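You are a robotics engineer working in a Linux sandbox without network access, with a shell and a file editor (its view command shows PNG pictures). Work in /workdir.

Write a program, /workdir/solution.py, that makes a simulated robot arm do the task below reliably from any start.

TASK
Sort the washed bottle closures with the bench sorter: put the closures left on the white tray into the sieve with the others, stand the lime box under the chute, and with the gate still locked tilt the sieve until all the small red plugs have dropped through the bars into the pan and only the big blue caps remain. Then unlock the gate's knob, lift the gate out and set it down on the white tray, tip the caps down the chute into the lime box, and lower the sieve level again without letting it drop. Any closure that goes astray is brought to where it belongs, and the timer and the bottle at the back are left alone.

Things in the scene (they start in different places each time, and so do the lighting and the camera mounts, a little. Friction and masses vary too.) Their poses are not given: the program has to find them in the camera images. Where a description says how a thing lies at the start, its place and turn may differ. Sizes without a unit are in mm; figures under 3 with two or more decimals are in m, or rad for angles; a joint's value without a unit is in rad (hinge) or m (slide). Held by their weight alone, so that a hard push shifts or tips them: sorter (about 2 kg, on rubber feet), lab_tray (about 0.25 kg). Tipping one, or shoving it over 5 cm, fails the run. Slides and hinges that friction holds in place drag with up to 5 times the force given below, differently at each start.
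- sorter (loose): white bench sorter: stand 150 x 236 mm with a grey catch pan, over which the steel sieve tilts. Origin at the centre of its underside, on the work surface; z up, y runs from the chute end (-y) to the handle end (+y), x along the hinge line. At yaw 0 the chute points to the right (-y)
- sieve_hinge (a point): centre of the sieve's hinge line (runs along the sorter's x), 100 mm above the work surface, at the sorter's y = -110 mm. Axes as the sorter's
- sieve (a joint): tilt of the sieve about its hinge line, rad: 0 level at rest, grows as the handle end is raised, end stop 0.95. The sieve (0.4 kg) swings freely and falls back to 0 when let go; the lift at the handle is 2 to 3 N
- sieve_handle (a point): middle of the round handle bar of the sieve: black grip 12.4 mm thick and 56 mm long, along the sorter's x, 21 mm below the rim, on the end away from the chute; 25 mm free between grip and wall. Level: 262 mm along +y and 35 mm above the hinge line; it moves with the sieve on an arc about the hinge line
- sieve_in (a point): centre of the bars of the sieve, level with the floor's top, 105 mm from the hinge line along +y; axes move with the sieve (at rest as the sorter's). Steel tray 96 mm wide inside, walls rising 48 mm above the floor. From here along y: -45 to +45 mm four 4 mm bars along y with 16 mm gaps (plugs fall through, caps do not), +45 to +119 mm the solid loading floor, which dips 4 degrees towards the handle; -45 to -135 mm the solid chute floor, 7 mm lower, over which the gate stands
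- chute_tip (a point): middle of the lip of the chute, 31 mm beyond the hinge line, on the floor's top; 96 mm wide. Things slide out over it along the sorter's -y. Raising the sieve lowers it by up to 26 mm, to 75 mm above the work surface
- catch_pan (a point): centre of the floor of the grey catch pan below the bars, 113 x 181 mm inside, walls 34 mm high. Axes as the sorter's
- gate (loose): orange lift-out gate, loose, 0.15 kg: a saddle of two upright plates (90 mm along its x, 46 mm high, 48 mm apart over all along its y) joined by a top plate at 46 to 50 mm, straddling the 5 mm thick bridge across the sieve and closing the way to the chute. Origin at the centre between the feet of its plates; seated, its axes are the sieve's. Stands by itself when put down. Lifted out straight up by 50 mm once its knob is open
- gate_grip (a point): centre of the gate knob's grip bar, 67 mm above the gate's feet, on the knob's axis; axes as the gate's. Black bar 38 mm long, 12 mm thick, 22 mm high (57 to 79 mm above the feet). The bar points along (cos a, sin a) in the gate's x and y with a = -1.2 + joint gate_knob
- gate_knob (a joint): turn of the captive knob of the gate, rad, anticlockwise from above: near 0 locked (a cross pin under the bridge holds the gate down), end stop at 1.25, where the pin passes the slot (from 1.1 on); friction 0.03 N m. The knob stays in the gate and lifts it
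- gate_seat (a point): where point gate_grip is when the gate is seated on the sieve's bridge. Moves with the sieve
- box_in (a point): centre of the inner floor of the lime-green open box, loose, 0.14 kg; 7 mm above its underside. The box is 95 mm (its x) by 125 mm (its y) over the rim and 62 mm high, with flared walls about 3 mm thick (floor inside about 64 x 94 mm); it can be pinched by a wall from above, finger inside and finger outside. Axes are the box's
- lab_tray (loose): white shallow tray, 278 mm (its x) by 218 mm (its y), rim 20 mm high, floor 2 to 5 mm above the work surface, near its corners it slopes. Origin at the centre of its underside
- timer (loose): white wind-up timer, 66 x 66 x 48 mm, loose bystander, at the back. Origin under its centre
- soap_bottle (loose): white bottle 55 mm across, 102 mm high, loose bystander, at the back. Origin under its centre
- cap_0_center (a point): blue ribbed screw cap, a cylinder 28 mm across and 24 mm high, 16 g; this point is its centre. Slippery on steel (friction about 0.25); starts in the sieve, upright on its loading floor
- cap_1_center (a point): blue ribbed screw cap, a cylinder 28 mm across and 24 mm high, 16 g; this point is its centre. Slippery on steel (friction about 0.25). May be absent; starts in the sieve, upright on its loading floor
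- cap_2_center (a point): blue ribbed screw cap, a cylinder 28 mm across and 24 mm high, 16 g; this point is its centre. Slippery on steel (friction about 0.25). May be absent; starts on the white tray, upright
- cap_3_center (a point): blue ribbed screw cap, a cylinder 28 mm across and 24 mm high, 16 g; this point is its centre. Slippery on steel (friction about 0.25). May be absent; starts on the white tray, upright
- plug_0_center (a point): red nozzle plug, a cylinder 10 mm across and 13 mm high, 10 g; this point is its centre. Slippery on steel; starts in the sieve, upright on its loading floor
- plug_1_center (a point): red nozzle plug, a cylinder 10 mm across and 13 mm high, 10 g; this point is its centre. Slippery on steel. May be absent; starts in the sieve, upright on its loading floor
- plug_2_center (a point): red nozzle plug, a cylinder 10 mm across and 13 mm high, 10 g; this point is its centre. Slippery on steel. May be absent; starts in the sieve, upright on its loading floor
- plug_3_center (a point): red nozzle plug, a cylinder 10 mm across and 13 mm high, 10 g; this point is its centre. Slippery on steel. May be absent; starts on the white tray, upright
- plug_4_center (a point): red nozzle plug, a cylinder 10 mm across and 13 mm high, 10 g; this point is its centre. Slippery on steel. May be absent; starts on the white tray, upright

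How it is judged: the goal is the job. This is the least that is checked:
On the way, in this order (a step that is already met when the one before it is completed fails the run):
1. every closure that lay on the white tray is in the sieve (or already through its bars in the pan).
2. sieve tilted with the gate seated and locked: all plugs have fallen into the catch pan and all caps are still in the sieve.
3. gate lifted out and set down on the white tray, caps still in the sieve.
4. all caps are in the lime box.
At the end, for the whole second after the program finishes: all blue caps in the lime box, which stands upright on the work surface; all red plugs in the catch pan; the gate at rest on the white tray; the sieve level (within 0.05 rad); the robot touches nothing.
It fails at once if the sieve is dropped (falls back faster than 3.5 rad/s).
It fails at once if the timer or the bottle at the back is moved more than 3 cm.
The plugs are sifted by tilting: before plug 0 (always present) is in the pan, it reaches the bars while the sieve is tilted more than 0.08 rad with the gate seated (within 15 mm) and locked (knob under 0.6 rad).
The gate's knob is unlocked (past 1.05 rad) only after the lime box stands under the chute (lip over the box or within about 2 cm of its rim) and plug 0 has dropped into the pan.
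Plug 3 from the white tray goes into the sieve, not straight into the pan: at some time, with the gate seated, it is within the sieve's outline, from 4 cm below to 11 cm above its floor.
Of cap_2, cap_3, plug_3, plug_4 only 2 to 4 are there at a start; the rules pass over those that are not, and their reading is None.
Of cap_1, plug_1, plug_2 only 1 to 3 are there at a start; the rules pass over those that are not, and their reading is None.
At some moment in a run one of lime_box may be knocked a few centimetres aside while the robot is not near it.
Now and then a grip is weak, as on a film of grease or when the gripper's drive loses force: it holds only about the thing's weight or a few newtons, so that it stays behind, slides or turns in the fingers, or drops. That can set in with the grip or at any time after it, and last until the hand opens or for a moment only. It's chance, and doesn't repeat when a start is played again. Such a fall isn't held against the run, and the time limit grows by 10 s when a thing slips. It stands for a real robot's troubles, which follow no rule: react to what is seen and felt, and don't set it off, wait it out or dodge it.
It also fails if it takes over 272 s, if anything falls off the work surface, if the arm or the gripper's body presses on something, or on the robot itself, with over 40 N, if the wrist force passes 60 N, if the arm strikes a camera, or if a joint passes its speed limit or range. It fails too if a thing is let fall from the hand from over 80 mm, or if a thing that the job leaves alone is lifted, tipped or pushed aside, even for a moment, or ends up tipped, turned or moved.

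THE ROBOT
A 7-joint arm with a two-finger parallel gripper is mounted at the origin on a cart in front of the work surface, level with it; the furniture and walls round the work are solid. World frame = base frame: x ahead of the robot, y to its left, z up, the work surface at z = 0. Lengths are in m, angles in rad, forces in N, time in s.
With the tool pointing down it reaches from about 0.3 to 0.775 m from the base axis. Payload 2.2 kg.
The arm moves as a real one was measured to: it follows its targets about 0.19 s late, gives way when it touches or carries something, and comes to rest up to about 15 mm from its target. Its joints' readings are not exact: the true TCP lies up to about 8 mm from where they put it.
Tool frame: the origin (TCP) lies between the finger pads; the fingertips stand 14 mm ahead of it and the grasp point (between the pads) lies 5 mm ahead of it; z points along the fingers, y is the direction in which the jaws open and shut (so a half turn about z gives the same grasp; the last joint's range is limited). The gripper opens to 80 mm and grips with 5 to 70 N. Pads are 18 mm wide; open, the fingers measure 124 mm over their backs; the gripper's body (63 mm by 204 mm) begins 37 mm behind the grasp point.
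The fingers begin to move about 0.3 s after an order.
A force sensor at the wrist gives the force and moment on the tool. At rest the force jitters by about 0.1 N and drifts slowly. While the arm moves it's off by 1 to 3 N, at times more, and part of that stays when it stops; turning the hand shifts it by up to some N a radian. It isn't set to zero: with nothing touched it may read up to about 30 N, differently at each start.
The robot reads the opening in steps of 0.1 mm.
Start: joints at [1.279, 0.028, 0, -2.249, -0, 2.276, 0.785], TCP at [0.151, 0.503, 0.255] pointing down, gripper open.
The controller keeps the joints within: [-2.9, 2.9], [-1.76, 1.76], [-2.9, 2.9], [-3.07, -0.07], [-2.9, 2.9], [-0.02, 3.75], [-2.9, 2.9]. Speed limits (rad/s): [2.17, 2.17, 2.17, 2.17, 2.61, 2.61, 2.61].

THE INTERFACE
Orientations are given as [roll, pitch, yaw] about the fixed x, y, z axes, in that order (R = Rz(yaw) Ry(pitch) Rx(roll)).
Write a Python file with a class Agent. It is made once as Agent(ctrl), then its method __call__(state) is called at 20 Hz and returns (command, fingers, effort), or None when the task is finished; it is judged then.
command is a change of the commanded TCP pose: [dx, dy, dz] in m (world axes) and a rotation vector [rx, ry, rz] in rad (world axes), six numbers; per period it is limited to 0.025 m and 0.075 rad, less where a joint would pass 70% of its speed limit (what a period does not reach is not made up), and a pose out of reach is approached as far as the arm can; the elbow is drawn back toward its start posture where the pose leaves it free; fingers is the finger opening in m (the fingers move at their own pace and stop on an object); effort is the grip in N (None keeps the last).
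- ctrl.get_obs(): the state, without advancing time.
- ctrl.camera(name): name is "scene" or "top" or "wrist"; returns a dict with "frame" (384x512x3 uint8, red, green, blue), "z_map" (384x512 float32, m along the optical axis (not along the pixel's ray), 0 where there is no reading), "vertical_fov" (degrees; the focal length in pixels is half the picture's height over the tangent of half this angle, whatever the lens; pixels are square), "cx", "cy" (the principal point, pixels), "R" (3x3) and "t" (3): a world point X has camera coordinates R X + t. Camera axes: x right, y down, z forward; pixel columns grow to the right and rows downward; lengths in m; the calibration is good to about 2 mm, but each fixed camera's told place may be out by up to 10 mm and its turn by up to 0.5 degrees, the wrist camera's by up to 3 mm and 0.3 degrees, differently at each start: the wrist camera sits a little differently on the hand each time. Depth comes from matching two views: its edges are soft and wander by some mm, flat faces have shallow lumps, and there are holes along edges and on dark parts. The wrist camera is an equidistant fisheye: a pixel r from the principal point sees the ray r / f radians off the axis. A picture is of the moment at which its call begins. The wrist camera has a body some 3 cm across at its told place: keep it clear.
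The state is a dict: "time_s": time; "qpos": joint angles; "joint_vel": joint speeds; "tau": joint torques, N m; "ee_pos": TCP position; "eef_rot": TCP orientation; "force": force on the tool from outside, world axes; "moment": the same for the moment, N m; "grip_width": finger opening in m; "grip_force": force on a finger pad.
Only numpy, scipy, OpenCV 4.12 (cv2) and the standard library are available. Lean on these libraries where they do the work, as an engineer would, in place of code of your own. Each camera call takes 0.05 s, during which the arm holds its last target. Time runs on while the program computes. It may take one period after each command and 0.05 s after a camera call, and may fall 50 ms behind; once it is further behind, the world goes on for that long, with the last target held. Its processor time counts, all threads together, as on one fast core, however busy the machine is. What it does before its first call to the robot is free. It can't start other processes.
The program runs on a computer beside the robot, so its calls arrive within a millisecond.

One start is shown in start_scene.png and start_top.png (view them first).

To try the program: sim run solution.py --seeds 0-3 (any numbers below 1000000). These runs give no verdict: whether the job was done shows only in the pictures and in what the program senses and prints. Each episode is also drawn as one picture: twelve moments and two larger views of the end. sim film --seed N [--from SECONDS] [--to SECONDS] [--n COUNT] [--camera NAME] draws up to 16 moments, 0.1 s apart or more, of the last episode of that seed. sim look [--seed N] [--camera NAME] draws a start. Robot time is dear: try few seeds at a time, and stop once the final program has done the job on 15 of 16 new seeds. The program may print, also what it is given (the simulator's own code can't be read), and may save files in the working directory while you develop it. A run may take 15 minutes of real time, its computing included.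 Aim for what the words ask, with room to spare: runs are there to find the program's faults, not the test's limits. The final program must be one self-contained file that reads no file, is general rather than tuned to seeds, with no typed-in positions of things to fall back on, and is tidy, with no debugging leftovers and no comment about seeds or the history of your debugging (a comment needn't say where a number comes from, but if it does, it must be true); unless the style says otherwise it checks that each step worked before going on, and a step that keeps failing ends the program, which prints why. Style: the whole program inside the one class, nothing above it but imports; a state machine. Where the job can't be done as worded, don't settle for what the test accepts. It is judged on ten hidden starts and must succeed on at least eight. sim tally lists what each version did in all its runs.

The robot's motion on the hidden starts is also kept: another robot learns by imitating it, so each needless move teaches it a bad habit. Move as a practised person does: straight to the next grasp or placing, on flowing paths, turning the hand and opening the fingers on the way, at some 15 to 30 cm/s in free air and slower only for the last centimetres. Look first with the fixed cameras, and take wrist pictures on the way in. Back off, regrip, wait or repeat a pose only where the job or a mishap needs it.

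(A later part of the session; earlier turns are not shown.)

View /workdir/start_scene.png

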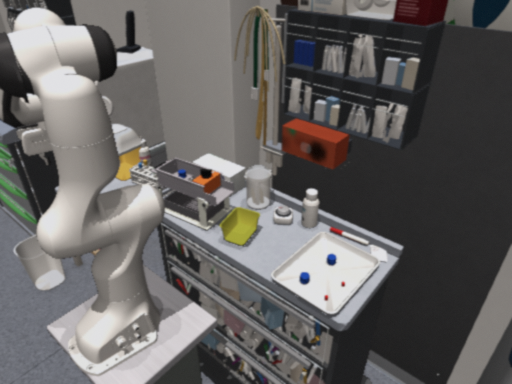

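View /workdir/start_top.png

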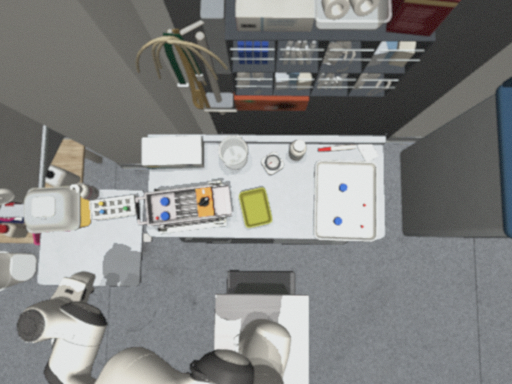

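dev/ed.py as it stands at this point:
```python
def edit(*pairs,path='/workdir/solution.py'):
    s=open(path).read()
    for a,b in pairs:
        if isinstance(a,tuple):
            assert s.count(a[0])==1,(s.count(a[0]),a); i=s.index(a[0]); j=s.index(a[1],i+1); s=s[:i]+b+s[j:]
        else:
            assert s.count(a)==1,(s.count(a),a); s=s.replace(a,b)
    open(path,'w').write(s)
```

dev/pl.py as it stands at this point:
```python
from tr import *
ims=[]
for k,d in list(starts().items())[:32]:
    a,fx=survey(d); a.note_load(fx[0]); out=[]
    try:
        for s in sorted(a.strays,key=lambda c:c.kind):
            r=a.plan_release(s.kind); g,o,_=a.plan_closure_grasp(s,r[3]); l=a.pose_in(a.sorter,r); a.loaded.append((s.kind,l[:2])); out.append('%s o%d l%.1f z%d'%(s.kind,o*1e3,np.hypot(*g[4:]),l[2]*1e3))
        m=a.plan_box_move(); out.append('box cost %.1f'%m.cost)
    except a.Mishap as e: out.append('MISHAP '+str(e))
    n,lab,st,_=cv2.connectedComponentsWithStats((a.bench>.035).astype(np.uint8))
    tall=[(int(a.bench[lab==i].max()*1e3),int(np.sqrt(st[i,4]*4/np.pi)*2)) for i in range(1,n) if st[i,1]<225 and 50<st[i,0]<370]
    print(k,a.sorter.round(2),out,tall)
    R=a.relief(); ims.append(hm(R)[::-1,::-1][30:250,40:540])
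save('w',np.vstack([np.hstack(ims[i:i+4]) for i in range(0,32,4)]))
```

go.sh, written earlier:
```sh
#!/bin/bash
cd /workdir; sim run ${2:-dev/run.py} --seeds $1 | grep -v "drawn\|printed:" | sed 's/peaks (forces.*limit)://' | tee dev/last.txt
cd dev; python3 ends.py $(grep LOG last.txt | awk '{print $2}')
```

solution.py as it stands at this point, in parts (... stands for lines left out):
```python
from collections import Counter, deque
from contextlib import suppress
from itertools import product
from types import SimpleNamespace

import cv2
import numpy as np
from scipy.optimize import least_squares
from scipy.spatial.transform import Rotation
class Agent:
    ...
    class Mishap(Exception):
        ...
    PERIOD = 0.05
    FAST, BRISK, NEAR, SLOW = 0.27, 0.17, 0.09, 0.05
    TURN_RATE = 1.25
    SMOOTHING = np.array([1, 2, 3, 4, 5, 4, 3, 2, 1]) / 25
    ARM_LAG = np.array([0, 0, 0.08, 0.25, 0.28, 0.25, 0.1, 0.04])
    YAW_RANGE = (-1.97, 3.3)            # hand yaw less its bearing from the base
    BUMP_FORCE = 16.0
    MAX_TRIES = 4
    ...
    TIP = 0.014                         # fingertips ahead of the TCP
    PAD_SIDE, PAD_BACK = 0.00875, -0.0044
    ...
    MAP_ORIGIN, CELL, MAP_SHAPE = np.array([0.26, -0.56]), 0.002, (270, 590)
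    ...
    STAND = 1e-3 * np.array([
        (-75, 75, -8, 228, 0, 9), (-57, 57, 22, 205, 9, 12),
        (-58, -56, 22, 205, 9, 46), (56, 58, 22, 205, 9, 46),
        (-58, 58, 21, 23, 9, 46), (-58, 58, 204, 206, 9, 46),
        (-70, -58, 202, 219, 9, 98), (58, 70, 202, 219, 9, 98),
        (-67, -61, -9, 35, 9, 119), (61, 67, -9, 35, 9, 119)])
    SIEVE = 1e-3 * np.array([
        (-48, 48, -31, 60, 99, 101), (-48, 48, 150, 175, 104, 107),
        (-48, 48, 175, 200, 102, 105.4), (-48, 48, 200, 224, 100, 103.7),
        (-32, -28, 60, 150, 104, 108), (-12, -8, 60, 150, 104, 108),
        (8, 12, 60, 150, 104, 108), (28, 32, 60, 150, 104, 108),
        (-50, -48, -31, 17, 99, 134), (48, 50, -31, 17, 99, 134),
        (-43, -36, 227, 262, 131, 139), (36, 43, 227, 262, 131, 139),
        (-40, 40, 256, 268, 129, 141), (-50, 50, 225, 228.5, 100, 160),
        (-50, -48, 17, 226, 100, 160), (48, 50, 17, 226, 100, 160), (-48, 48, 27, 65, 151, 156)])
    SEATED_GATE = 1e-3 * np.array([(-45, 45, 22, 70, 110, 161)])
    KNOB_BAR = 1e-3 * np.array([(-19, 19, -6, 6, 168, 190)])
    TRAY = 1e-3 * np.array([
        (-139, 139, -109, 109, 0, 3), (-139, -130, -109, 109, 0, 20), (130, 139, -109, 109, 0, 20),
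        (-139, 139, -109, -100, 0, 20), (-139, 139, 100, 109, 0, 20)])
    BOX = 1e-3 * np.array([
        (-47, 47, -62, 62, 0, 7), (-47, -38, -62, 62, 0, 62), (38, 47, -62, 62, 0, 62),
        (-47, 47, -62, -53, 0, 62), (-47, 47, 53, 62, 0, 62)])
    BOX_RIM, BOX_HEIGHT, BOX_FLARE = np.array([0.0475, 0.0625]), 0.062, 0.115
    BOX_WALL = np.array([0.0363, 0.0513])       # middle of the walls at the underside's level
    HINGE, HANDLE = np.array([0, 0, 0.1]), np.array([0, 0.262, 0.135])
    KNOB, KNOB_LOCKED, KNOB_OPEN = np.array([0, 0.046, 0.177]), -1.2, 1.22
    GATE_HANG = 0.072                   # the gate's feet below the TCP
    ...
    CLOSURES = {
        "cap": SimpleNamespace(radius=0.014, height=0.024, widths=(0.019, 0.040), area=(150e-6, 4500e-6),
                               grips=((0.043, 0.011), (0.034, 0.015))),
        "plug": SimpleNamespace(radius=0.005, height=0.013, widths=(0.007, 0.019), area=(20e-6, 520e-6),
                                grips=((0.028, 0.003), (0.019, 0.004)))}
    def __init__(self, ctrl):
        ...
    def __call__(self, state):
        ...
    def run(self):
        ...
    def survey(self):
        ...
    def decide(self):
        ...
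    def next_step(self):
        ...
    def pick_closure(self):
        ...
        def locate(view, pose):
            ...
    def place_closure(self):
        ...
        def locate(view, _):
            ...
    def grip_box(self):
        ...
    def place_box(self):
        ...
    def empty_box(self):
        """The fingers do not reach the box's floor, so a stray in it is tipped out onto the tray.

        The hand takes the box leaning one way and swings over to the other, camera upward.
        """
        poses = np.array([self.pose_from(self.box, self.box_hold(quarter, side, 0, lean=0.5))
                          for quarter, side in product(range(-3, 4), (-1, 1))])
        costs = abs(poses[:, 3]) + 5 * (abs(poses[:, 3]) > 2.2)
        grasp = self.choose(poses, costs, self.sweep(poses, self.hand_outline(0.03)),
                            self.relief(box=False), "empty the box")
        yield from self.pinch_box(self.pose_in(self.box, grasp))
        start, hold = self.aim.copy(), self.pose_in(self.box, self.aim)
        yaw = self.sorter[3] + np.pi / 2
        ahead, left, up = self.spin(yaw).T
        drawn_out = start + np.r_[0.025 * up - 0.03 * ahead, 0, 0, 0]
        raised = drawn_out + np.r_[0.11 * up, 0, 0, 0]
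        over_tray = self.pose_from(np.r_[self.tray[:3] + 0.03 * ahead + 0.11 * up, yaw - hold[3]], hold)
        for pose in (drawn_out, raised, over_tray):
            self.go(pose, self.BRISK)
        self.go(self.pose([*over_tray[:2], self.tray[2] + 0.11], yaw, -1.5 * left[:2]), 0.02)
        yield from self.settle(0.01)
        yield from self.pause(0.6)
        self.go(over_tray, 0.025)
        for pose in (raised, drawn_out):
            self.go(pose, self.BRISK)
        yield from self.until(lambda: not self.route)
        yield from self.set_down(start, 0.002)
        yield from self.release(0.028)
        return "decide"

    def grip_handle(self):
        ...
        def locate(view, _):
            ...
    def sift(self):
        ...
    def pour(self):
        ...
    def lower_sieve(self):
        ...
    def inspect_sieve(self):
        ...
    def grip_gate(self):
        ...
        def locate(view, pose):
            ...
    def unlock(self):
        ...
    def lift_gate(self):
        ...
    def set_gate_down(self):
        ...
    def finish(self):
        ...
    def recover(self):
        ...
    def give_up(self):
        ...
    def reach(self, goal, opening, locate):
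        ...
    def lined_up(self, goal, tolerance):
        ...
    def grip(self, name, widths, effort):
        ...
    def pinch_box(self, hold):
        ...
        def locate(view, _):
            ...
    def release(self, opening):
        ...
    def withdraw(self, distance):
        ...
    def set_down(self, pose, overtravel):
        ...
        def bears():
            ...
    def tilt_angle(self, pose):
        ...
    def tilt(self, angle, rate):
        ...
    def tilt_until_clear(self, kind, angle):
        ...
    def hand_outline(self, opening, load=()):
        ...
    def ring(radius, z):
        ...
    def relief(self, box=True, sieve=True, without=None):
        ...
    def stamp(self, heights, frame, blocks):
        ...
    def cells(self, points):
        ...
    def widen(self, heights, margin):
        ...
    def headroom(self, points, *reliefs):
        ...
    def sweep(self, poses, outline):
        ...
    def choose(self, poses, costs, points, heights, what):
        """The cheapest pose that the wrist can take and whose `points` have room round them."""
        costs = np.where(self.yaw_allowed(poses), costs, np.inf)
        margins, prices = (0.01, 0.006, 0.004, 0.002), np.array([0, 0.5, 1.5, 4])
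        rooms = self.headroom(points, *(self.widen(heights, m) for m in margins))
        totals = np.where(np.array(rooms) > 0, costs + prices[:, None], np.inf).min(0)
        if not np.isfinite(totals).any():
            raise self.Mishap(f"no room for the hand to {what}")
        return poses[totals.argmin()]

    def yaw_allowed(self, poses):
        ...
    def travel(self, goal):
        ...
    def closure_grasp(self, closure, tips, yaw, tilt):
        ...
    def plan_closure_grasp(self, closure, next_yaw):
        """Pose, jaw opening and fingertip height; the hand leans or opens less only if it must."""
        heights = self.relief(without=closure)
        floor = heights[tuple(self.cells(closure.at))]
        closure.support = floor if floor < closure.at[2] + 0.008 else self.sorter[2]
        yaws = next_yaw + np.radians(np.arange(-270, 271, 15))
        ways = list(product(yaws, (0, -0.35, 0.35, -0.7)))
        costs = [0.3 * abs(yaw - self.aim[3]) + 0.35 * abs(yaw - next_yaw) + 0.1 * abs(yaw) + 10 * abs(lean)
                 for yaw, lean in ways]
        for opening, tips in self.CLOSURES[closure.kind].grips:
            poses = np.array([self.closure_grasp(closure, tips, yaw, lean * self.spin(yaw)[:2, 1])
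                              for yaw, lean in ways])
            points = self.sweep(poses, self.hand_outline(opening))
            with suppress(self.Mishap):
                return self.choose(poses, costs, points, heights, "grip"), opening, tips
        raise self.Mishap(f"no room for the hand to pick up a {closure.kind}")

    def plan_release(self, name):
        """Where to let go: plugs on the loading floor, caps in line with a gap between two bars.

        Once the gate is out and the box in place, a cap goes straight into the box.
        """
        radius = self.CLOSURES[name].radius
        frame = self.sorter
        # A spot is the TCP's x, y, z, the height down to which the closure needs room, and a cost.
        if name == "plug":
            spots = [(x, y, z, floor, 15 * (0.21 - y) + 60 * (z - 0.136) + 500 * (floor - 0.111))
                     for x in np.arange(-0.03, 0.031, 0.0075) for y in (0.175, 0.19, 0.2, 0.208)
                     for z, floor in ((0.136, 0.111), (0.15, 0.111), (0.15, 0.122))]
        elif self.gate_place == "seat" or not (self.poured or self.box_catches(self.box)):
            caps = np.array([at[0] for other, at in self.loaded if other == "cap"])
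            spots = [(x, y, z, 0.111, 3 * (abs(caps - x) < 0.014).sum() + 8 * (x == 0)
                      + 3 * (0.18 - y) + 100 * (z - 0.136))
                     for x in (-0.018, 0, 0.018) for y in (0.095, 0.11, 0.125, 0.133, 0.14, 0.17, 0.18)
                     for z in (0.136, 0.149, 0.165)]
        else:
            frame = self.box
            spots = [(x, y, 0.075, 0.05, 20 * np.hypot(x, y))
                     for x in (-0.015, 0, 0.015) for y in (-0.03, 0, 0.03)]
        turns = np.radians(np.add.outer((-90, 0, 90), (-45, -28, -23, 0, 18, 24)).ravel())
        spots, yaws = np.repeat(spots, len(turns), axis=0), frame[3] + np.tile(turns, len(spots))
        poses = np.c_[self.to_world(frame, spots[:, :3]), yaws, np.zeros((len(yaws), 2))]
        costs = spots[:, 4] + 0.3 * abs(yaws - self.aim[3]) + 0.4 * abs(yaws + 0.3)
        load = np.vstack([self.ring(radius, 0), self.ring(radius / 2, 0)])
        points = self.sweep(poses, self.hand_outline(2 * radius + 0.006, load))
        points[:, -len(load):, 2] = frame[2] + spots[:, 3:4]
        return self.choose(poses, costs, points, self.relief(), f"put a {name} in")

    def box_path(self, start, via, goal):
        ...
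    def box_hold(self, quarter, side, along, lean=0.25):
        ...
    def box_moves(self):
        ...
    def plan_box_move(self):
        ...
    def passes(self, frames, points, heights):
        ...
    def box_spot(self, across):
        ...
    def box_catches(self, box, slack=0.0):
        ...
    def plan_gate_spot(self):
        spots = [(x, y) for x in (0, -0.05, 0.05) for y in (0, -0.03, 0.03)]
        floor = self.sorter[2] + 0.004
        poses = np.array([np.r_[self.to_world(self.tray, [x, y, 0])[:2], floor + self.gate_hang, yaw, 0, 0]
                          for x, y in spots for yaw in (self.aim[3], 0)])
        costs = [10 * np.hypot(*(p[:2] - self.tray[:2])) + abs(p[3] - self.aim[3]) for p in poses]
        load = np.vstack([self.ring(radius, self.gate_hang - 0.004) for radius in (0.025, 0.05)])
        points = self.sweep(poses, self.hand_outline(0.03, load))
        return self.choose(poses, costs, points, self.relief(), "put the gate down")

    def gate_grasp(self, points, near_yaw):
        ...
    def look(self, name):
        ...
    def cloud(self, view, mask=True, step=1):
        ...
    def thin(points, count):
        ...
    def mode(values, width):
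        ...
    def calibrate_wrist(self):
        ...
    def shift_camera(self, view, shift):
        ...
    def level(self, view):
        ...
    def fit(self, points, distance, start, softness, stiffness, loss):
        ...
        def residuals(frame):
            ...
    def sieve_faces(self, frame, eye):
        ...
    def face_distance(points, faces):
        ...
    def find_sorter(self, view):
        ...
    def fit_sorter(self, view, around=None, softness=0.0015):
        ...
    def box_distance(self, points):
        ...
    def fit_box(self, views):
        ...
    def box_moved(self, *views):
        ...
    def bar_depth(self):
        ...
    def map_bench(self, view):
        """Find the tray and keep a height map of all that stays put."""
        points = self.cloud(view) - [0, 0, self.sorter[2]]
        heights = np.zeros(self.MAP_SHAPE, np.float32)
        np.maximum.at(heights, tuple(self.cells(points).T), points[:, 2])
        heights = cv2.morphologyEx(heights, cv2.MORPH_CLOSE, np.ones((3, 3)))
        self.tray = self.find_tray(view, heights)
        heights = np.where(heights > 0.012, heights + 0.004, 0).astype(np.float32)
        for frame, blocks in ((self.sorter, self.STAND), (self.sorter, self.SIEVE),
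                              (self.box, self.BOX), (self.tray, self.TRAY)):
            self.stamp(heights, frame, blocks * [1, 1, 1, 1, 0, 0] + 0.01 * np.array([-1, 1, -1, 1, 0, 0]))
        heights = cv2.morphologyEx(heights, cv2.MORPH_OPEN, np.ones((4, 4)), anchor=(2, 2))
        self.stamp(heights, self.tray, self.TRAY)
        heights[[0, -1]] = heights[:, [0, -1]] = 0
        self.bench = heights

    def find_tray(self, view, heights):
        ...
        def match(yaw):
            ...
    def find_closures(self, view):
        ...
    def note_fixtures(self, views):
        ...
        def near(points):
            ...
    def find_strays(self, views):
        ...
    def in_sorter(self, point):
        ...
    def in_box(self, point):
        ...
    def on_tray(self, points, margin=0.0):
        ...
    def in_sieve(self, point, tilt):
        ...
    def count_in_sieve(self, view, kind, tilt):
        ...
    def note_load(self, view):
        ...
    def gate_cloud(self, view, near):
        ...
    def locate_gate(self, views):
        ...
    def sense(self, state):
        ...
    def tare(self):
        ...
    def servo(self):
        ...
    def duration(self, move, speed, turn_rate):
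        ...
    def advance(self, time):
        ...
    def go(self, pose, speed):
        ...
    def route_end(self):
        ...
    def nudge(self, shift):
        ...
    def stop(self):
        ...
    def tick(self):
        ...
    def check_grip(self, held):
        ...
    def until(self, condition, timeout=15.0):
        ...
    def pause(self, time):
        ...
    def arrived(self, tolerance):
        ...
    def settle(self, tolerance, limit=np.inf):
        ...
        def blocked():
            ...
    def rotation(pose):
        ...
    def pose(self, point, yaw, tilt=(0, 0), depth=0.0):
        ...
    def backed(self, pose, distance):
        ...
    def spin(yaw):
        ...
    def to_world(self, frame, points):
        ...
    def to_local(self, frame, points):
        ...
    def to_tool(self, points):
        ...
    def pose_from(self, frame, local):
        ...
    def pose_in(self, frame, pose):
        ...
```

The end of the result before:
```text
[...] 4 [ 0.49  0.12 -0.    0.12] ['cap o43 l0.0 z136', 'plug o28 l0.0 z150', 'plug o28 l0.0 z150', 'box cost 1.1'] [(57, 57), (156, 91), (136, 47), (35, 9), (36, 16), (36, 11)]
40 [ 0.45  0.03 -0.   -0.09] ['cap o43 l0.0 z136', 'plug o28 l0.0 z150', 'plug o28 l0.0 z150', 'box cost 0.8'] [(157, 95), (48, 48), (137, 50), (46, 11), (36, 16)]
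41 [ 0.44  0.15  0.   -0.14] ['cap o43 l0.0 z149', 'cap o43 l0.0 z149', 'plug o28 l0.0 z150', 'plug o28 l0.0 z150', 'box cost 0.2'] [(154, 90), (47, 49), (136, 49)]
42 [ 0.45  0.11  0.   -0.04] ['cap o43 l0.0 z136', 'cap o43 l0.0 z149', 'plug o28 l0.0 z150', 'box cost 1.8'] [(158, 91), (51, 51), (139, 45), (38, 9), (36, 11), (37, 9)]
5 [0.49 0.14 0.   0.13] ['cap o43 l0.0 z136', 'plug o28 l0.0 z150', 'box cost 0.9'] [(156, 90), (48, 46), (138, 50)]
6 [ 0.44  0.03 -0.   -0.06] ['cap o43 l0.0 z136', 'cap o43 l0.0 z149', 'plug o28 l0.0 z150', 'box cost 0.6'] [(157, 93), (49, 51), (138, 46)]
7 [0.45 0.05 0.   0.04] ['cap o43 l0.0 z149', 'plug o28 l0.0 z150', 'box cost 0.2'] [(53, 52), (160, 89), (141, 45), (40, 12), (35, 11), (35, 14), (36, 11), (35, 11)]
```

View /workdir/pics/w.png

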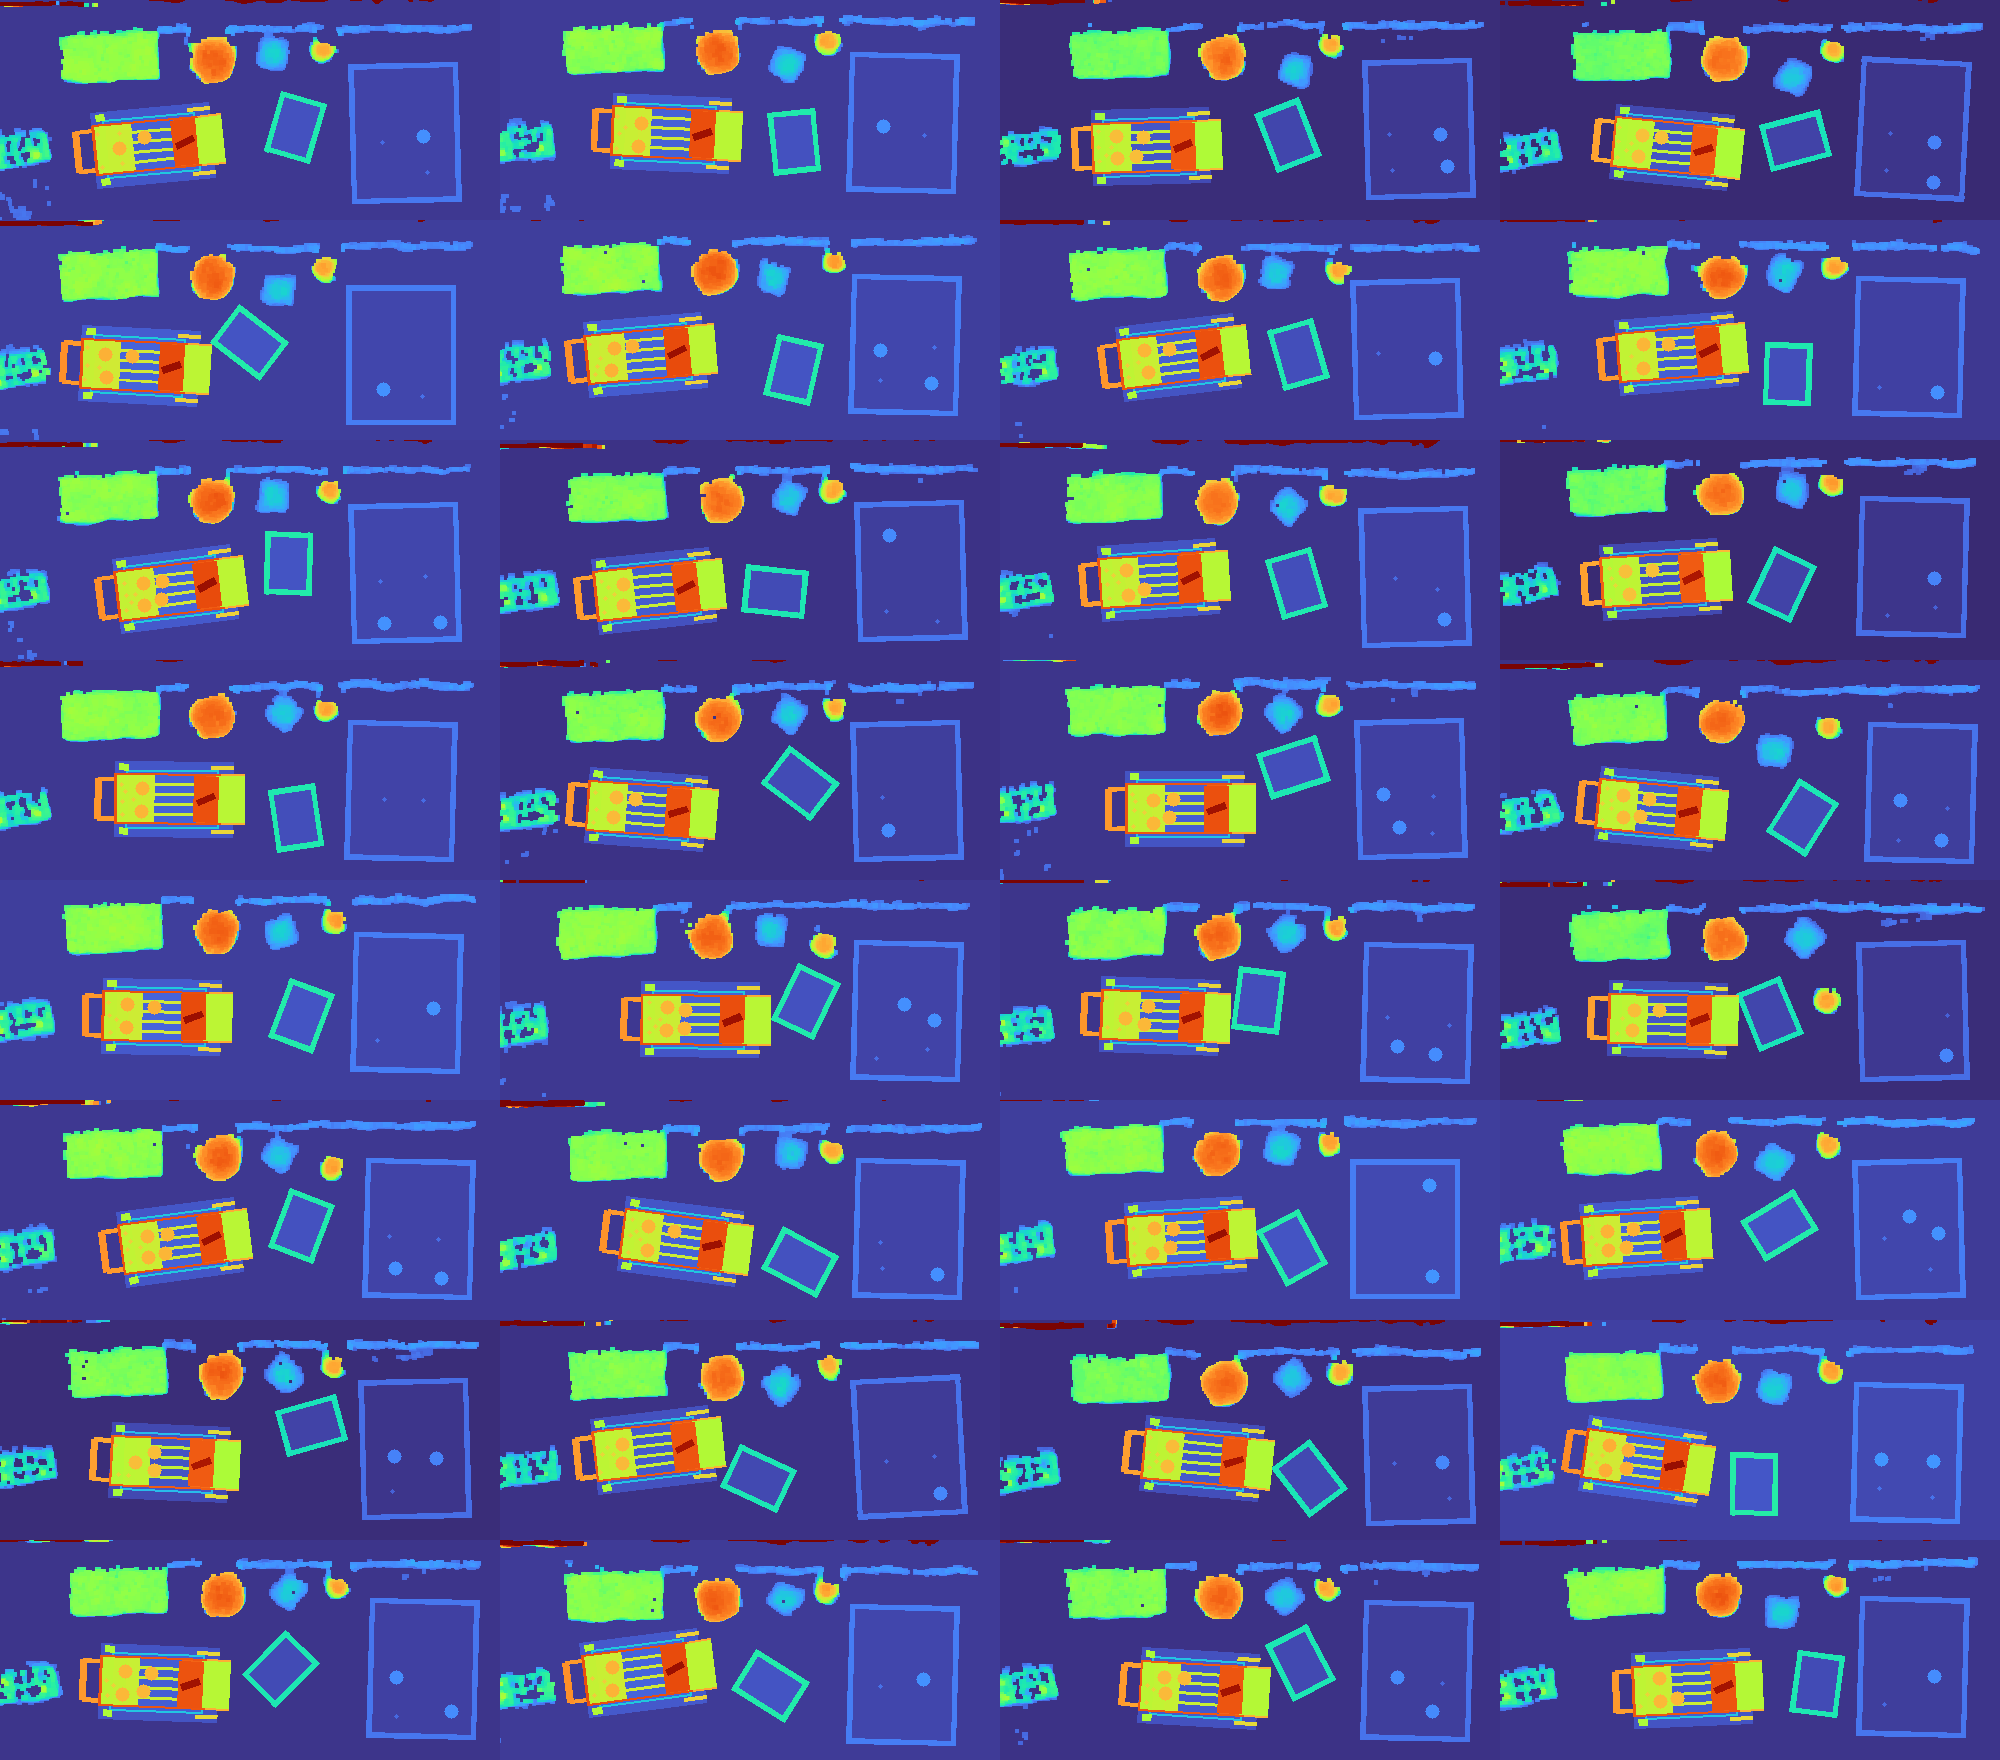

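```bash
cd /workdir/dev; python3 - <<'E'
from ed import edit
edit(
("""        heights = cv2.morphologyEx(heights, cv2.MORPH_OPEN, np.ones((4, 4)), anchor=(2, 2))
""","""        heights = self.widen(cv2.morphologyEx(heights, cv2.MORPH_OPEN, np.ones((5, 5))), 0.004)
"""),
('''"""The cheapest pose that the wrist can take and whose `points` have room round them."""''',
 '''"""Index of the cheapest pose that the wrist can take and whose `points` have room round them."""'''),
("        return poses[totals.argmin()]","        return totals.argmin()"),
("""        grasp = self.choose(poses, costs, self.sweep(poses, self.hand_outline(0.03)),
                            self.relief(box=False), "empty the box")
""","""        points = self.sweep(poses, self.hand_outline(0.03))
        grasp = poses[self.choose(poses, costs, points, self.relief(box=False), "empty the box")]
"""),
("""return self.choose(poses, costs, points, self.relief(), f"put a {name} in")""","""return poses[self.choose(poses, costs, points, self.relief(), f"put a {name} in")]"""),
("""return self.choose(poses, costs, points, self.relief(), "put the gate down")""","""return poses[self.choose(poses, costs, points, self.relief(), "put the gate down")]"""),
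(("""        yaws = next_yaw + np.radians(np.arange(-270""","    def plan_release"),
'''        grips = self.CLOSURES[closure.kind].grips
        ways = list(product(next_yaw + np.radians(np.arange(-270, 271, 15)), (0, -0.35, 0.35, -0.7)))
        turning = np.array([0.3 * abs(yaw - self.aim[3]) + 0.35 * abs(yaw - next_yaw) + 0.1 * abs(yaw)
                            + 10 * abs(lean) for yaw, lean in ways])
        lowest = np.array([self.closure_grasp(closure, 0, yaw, lean * self.spin(yaw)[:2, 1])
                           for yaw, lean in ways])
        poses = np.array([lowest + [0, 0, tips, 0, 0, 0] for _, tips in grips])
        points = np.vstack([self.sweep(p, self.hand_outline(opening)) for p, (opening, _) in zip(poses, grips)])
        poses = np.vstack(poses)
        best = self.choose(poses, np.r_[turning, turning + 2], points, heights, f"pick up a {closure.kind}")
        return poses[best], *grips[best // len(ways)]

'''),
("from contextlib import suppress\n",""),
)
E
OPENBLAS_NUM_THREADS=1 python3 pl.py | cut -c1-170 | grep -E "l0\.[37]|o34|o19|MISH|cost ([2-9]|1\.[5-9])"; ./go.sh 34,24,30,203
```

View /workdir/pics/e.png

```text
24 [0.45 0.08 0.   0.13] ['cap o43 l0.0 z149', 'cap o34 l0.3 z149', 'plug o28 l0.0 z150', 'plug o28 l0.0 z150', 'box cost 0.2'] [(156, 100), (48, 58), (134, 55)]
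34 [ 0.46  0.09 -0.   -0.02] ['cap o43 l0.0 z136', 'plug o28 l0.0 z150', 'box cost 7.0'] [(137, 61), (154, 98), (50, 68), (37, 24), (36, 26), (35, 24)]
38 [0.47 0.15 0.   0.06] ['cap o43 l0.0 z136', 'cap o43 l0.0 z149', 'plug o28 l0.0 z150', 'plug o28 l0.0 z136', 'box cost 1.5'] [(155, 97), (48, 60), (134, 57)]
42 [ 0.45  0.11  0.   -0.04] ['cap o43 l0.0 z136', 'cap o43 l0.0 z149', 'plug o28 l0.0 z150', 'box cost 1.8'] [(156, 99), (49, 60), (137, 54)]
seed 34: ran (33.75 s, 0.05 s of it while the program computed)
   {'wrist_N': 5.9, 'joint_speed': 0.54}
    LOG 31469_3715
    27.1 s: the box is not under the chute and is fetched again
    27.1 s, grip_box: no free way for the box to the chute
    29.1 s: the box is not under the chute and is fetched again
    29.1 s, grip_box: no free way for the box to the chute
    30.8 s: the box is not under the chute and is fetched again
    30.8 s, grip_box: no free way for the box to the chute
    32.5 s: the box is not under the chute and is fetched again
    32.5 s, grip_box: no free way for the box to the chute
    Stopped: grip_box does not succeed (no free way for the box to the chute).
    survey@0.0 pick_closure@2.6 place_closure@6.2 pick_closure@10.8 place_closure@15.2 grip_box@20.2 place_box@24.1 grip_box@27.1 recover@27.1 grip_box@29.1 recover@29.1 grip_box@30.8 recover@30.8 grip_box@32.5 give_up@32.5
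seed 24: ran (89.31 s, 0.06 s of it while the program computed)
   {'wrist_N': 7.0, 'joint_speed': 0.58}
    LOG 31469_3721
    44.4 s, grip_handle: the box has moved from under the chute
    46.2 s: the box is not under the chute and is fetched again
    50.3 s, place_box: the grip on the box is weak
    53.6 s: the box is not under the chute and is fetched again
    Done: the sieve is empty and level, the gate is on the tray, and no closure is seen astray.
    survey@0.0 pick_closure@2.5 place_closure@5.8 pick_closure@10.1 place_closure@14.3 pick_closure@18.8 place_closure@22.7 pick_closure@27.1 place_closure@31.5 grip_box@36.2 place_box@39.8 grip_handle@42.6 recover@44.4 grip_box@46.2 place_box@50.0 recover@50.3 grip_box@53.6 place_box@55.7 grip_handle@58.4 sift@62.1 lower_sieve@64.9 inspect_sieve@67.3 grip_gate@68.5 unlock@70.8 lift_gate@72.3 set_gate_down@73.3 grip_handle@76.8 pour@81.3 lower_sieve@84.0 inspect_sieve@86.2 finish@87.1
seed 30: ran (77.5 s, 0.1 s of it while the program computed)
   {'wrist_N': 6.53, 'joint_speed': 0.51}
    LOG 31468_3717
    Done: the sieve is empty and level, the gate is on the tray, and no closure is seen astray.
    survey@0.0 pick_closure@2.5 place_closure@6.0 pick_closure@10.3 place_closure@14.8 pick_closure@19.4 place_closure@23.6 pick_closure@28.4 place_closure@33.1 grip_box@38.1 place_box@43.3 grip_handle@46.5 sift@50.2 lower_sieve@53.0 inspect_sieve@55.3 grip_gate@56.5 unlock@58.9 lift_gate@60.3 set_gate_down@61.3 grip_handle@64.8 pour@69.5 lower_sieve@72.2 inspect_sieve@74.4 finish@75.3
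seed 203: ran (69.55 s, 0.05 s of it while the program computed)
   {'wrist_N': 6.05, 'joint_speed': 0.65}
    LOG 31468_3720
    29.3 s, grip_handle: the box has moved from under the chute
    31.2 s: the box is not under the chute and is fetched again
    Done: the sieve is empty and level, the gate is on the tray, and no closure is seen astray.
    survey@0.0 pick_closure@2.5 place_closure@6.0 pick_closure@10.4 place_closure@14.9 grip_box@19.9 place_box@23.9 grip_handle@27.2 recover@29.3 grip_box@31.2 place_box@35.5 grip_handle@38.2 sift@42.2 lower_sieve@45.0 inspect_sieve@47.3 grip_gate@48.5 unlock@50.8 lift_gate@52.4 set_gate_down@53.4 grip_handle@56.8 pour@61.5 lower_sieve@64.2 inspect_sieve@66.4 finish@67.3
4 run
```

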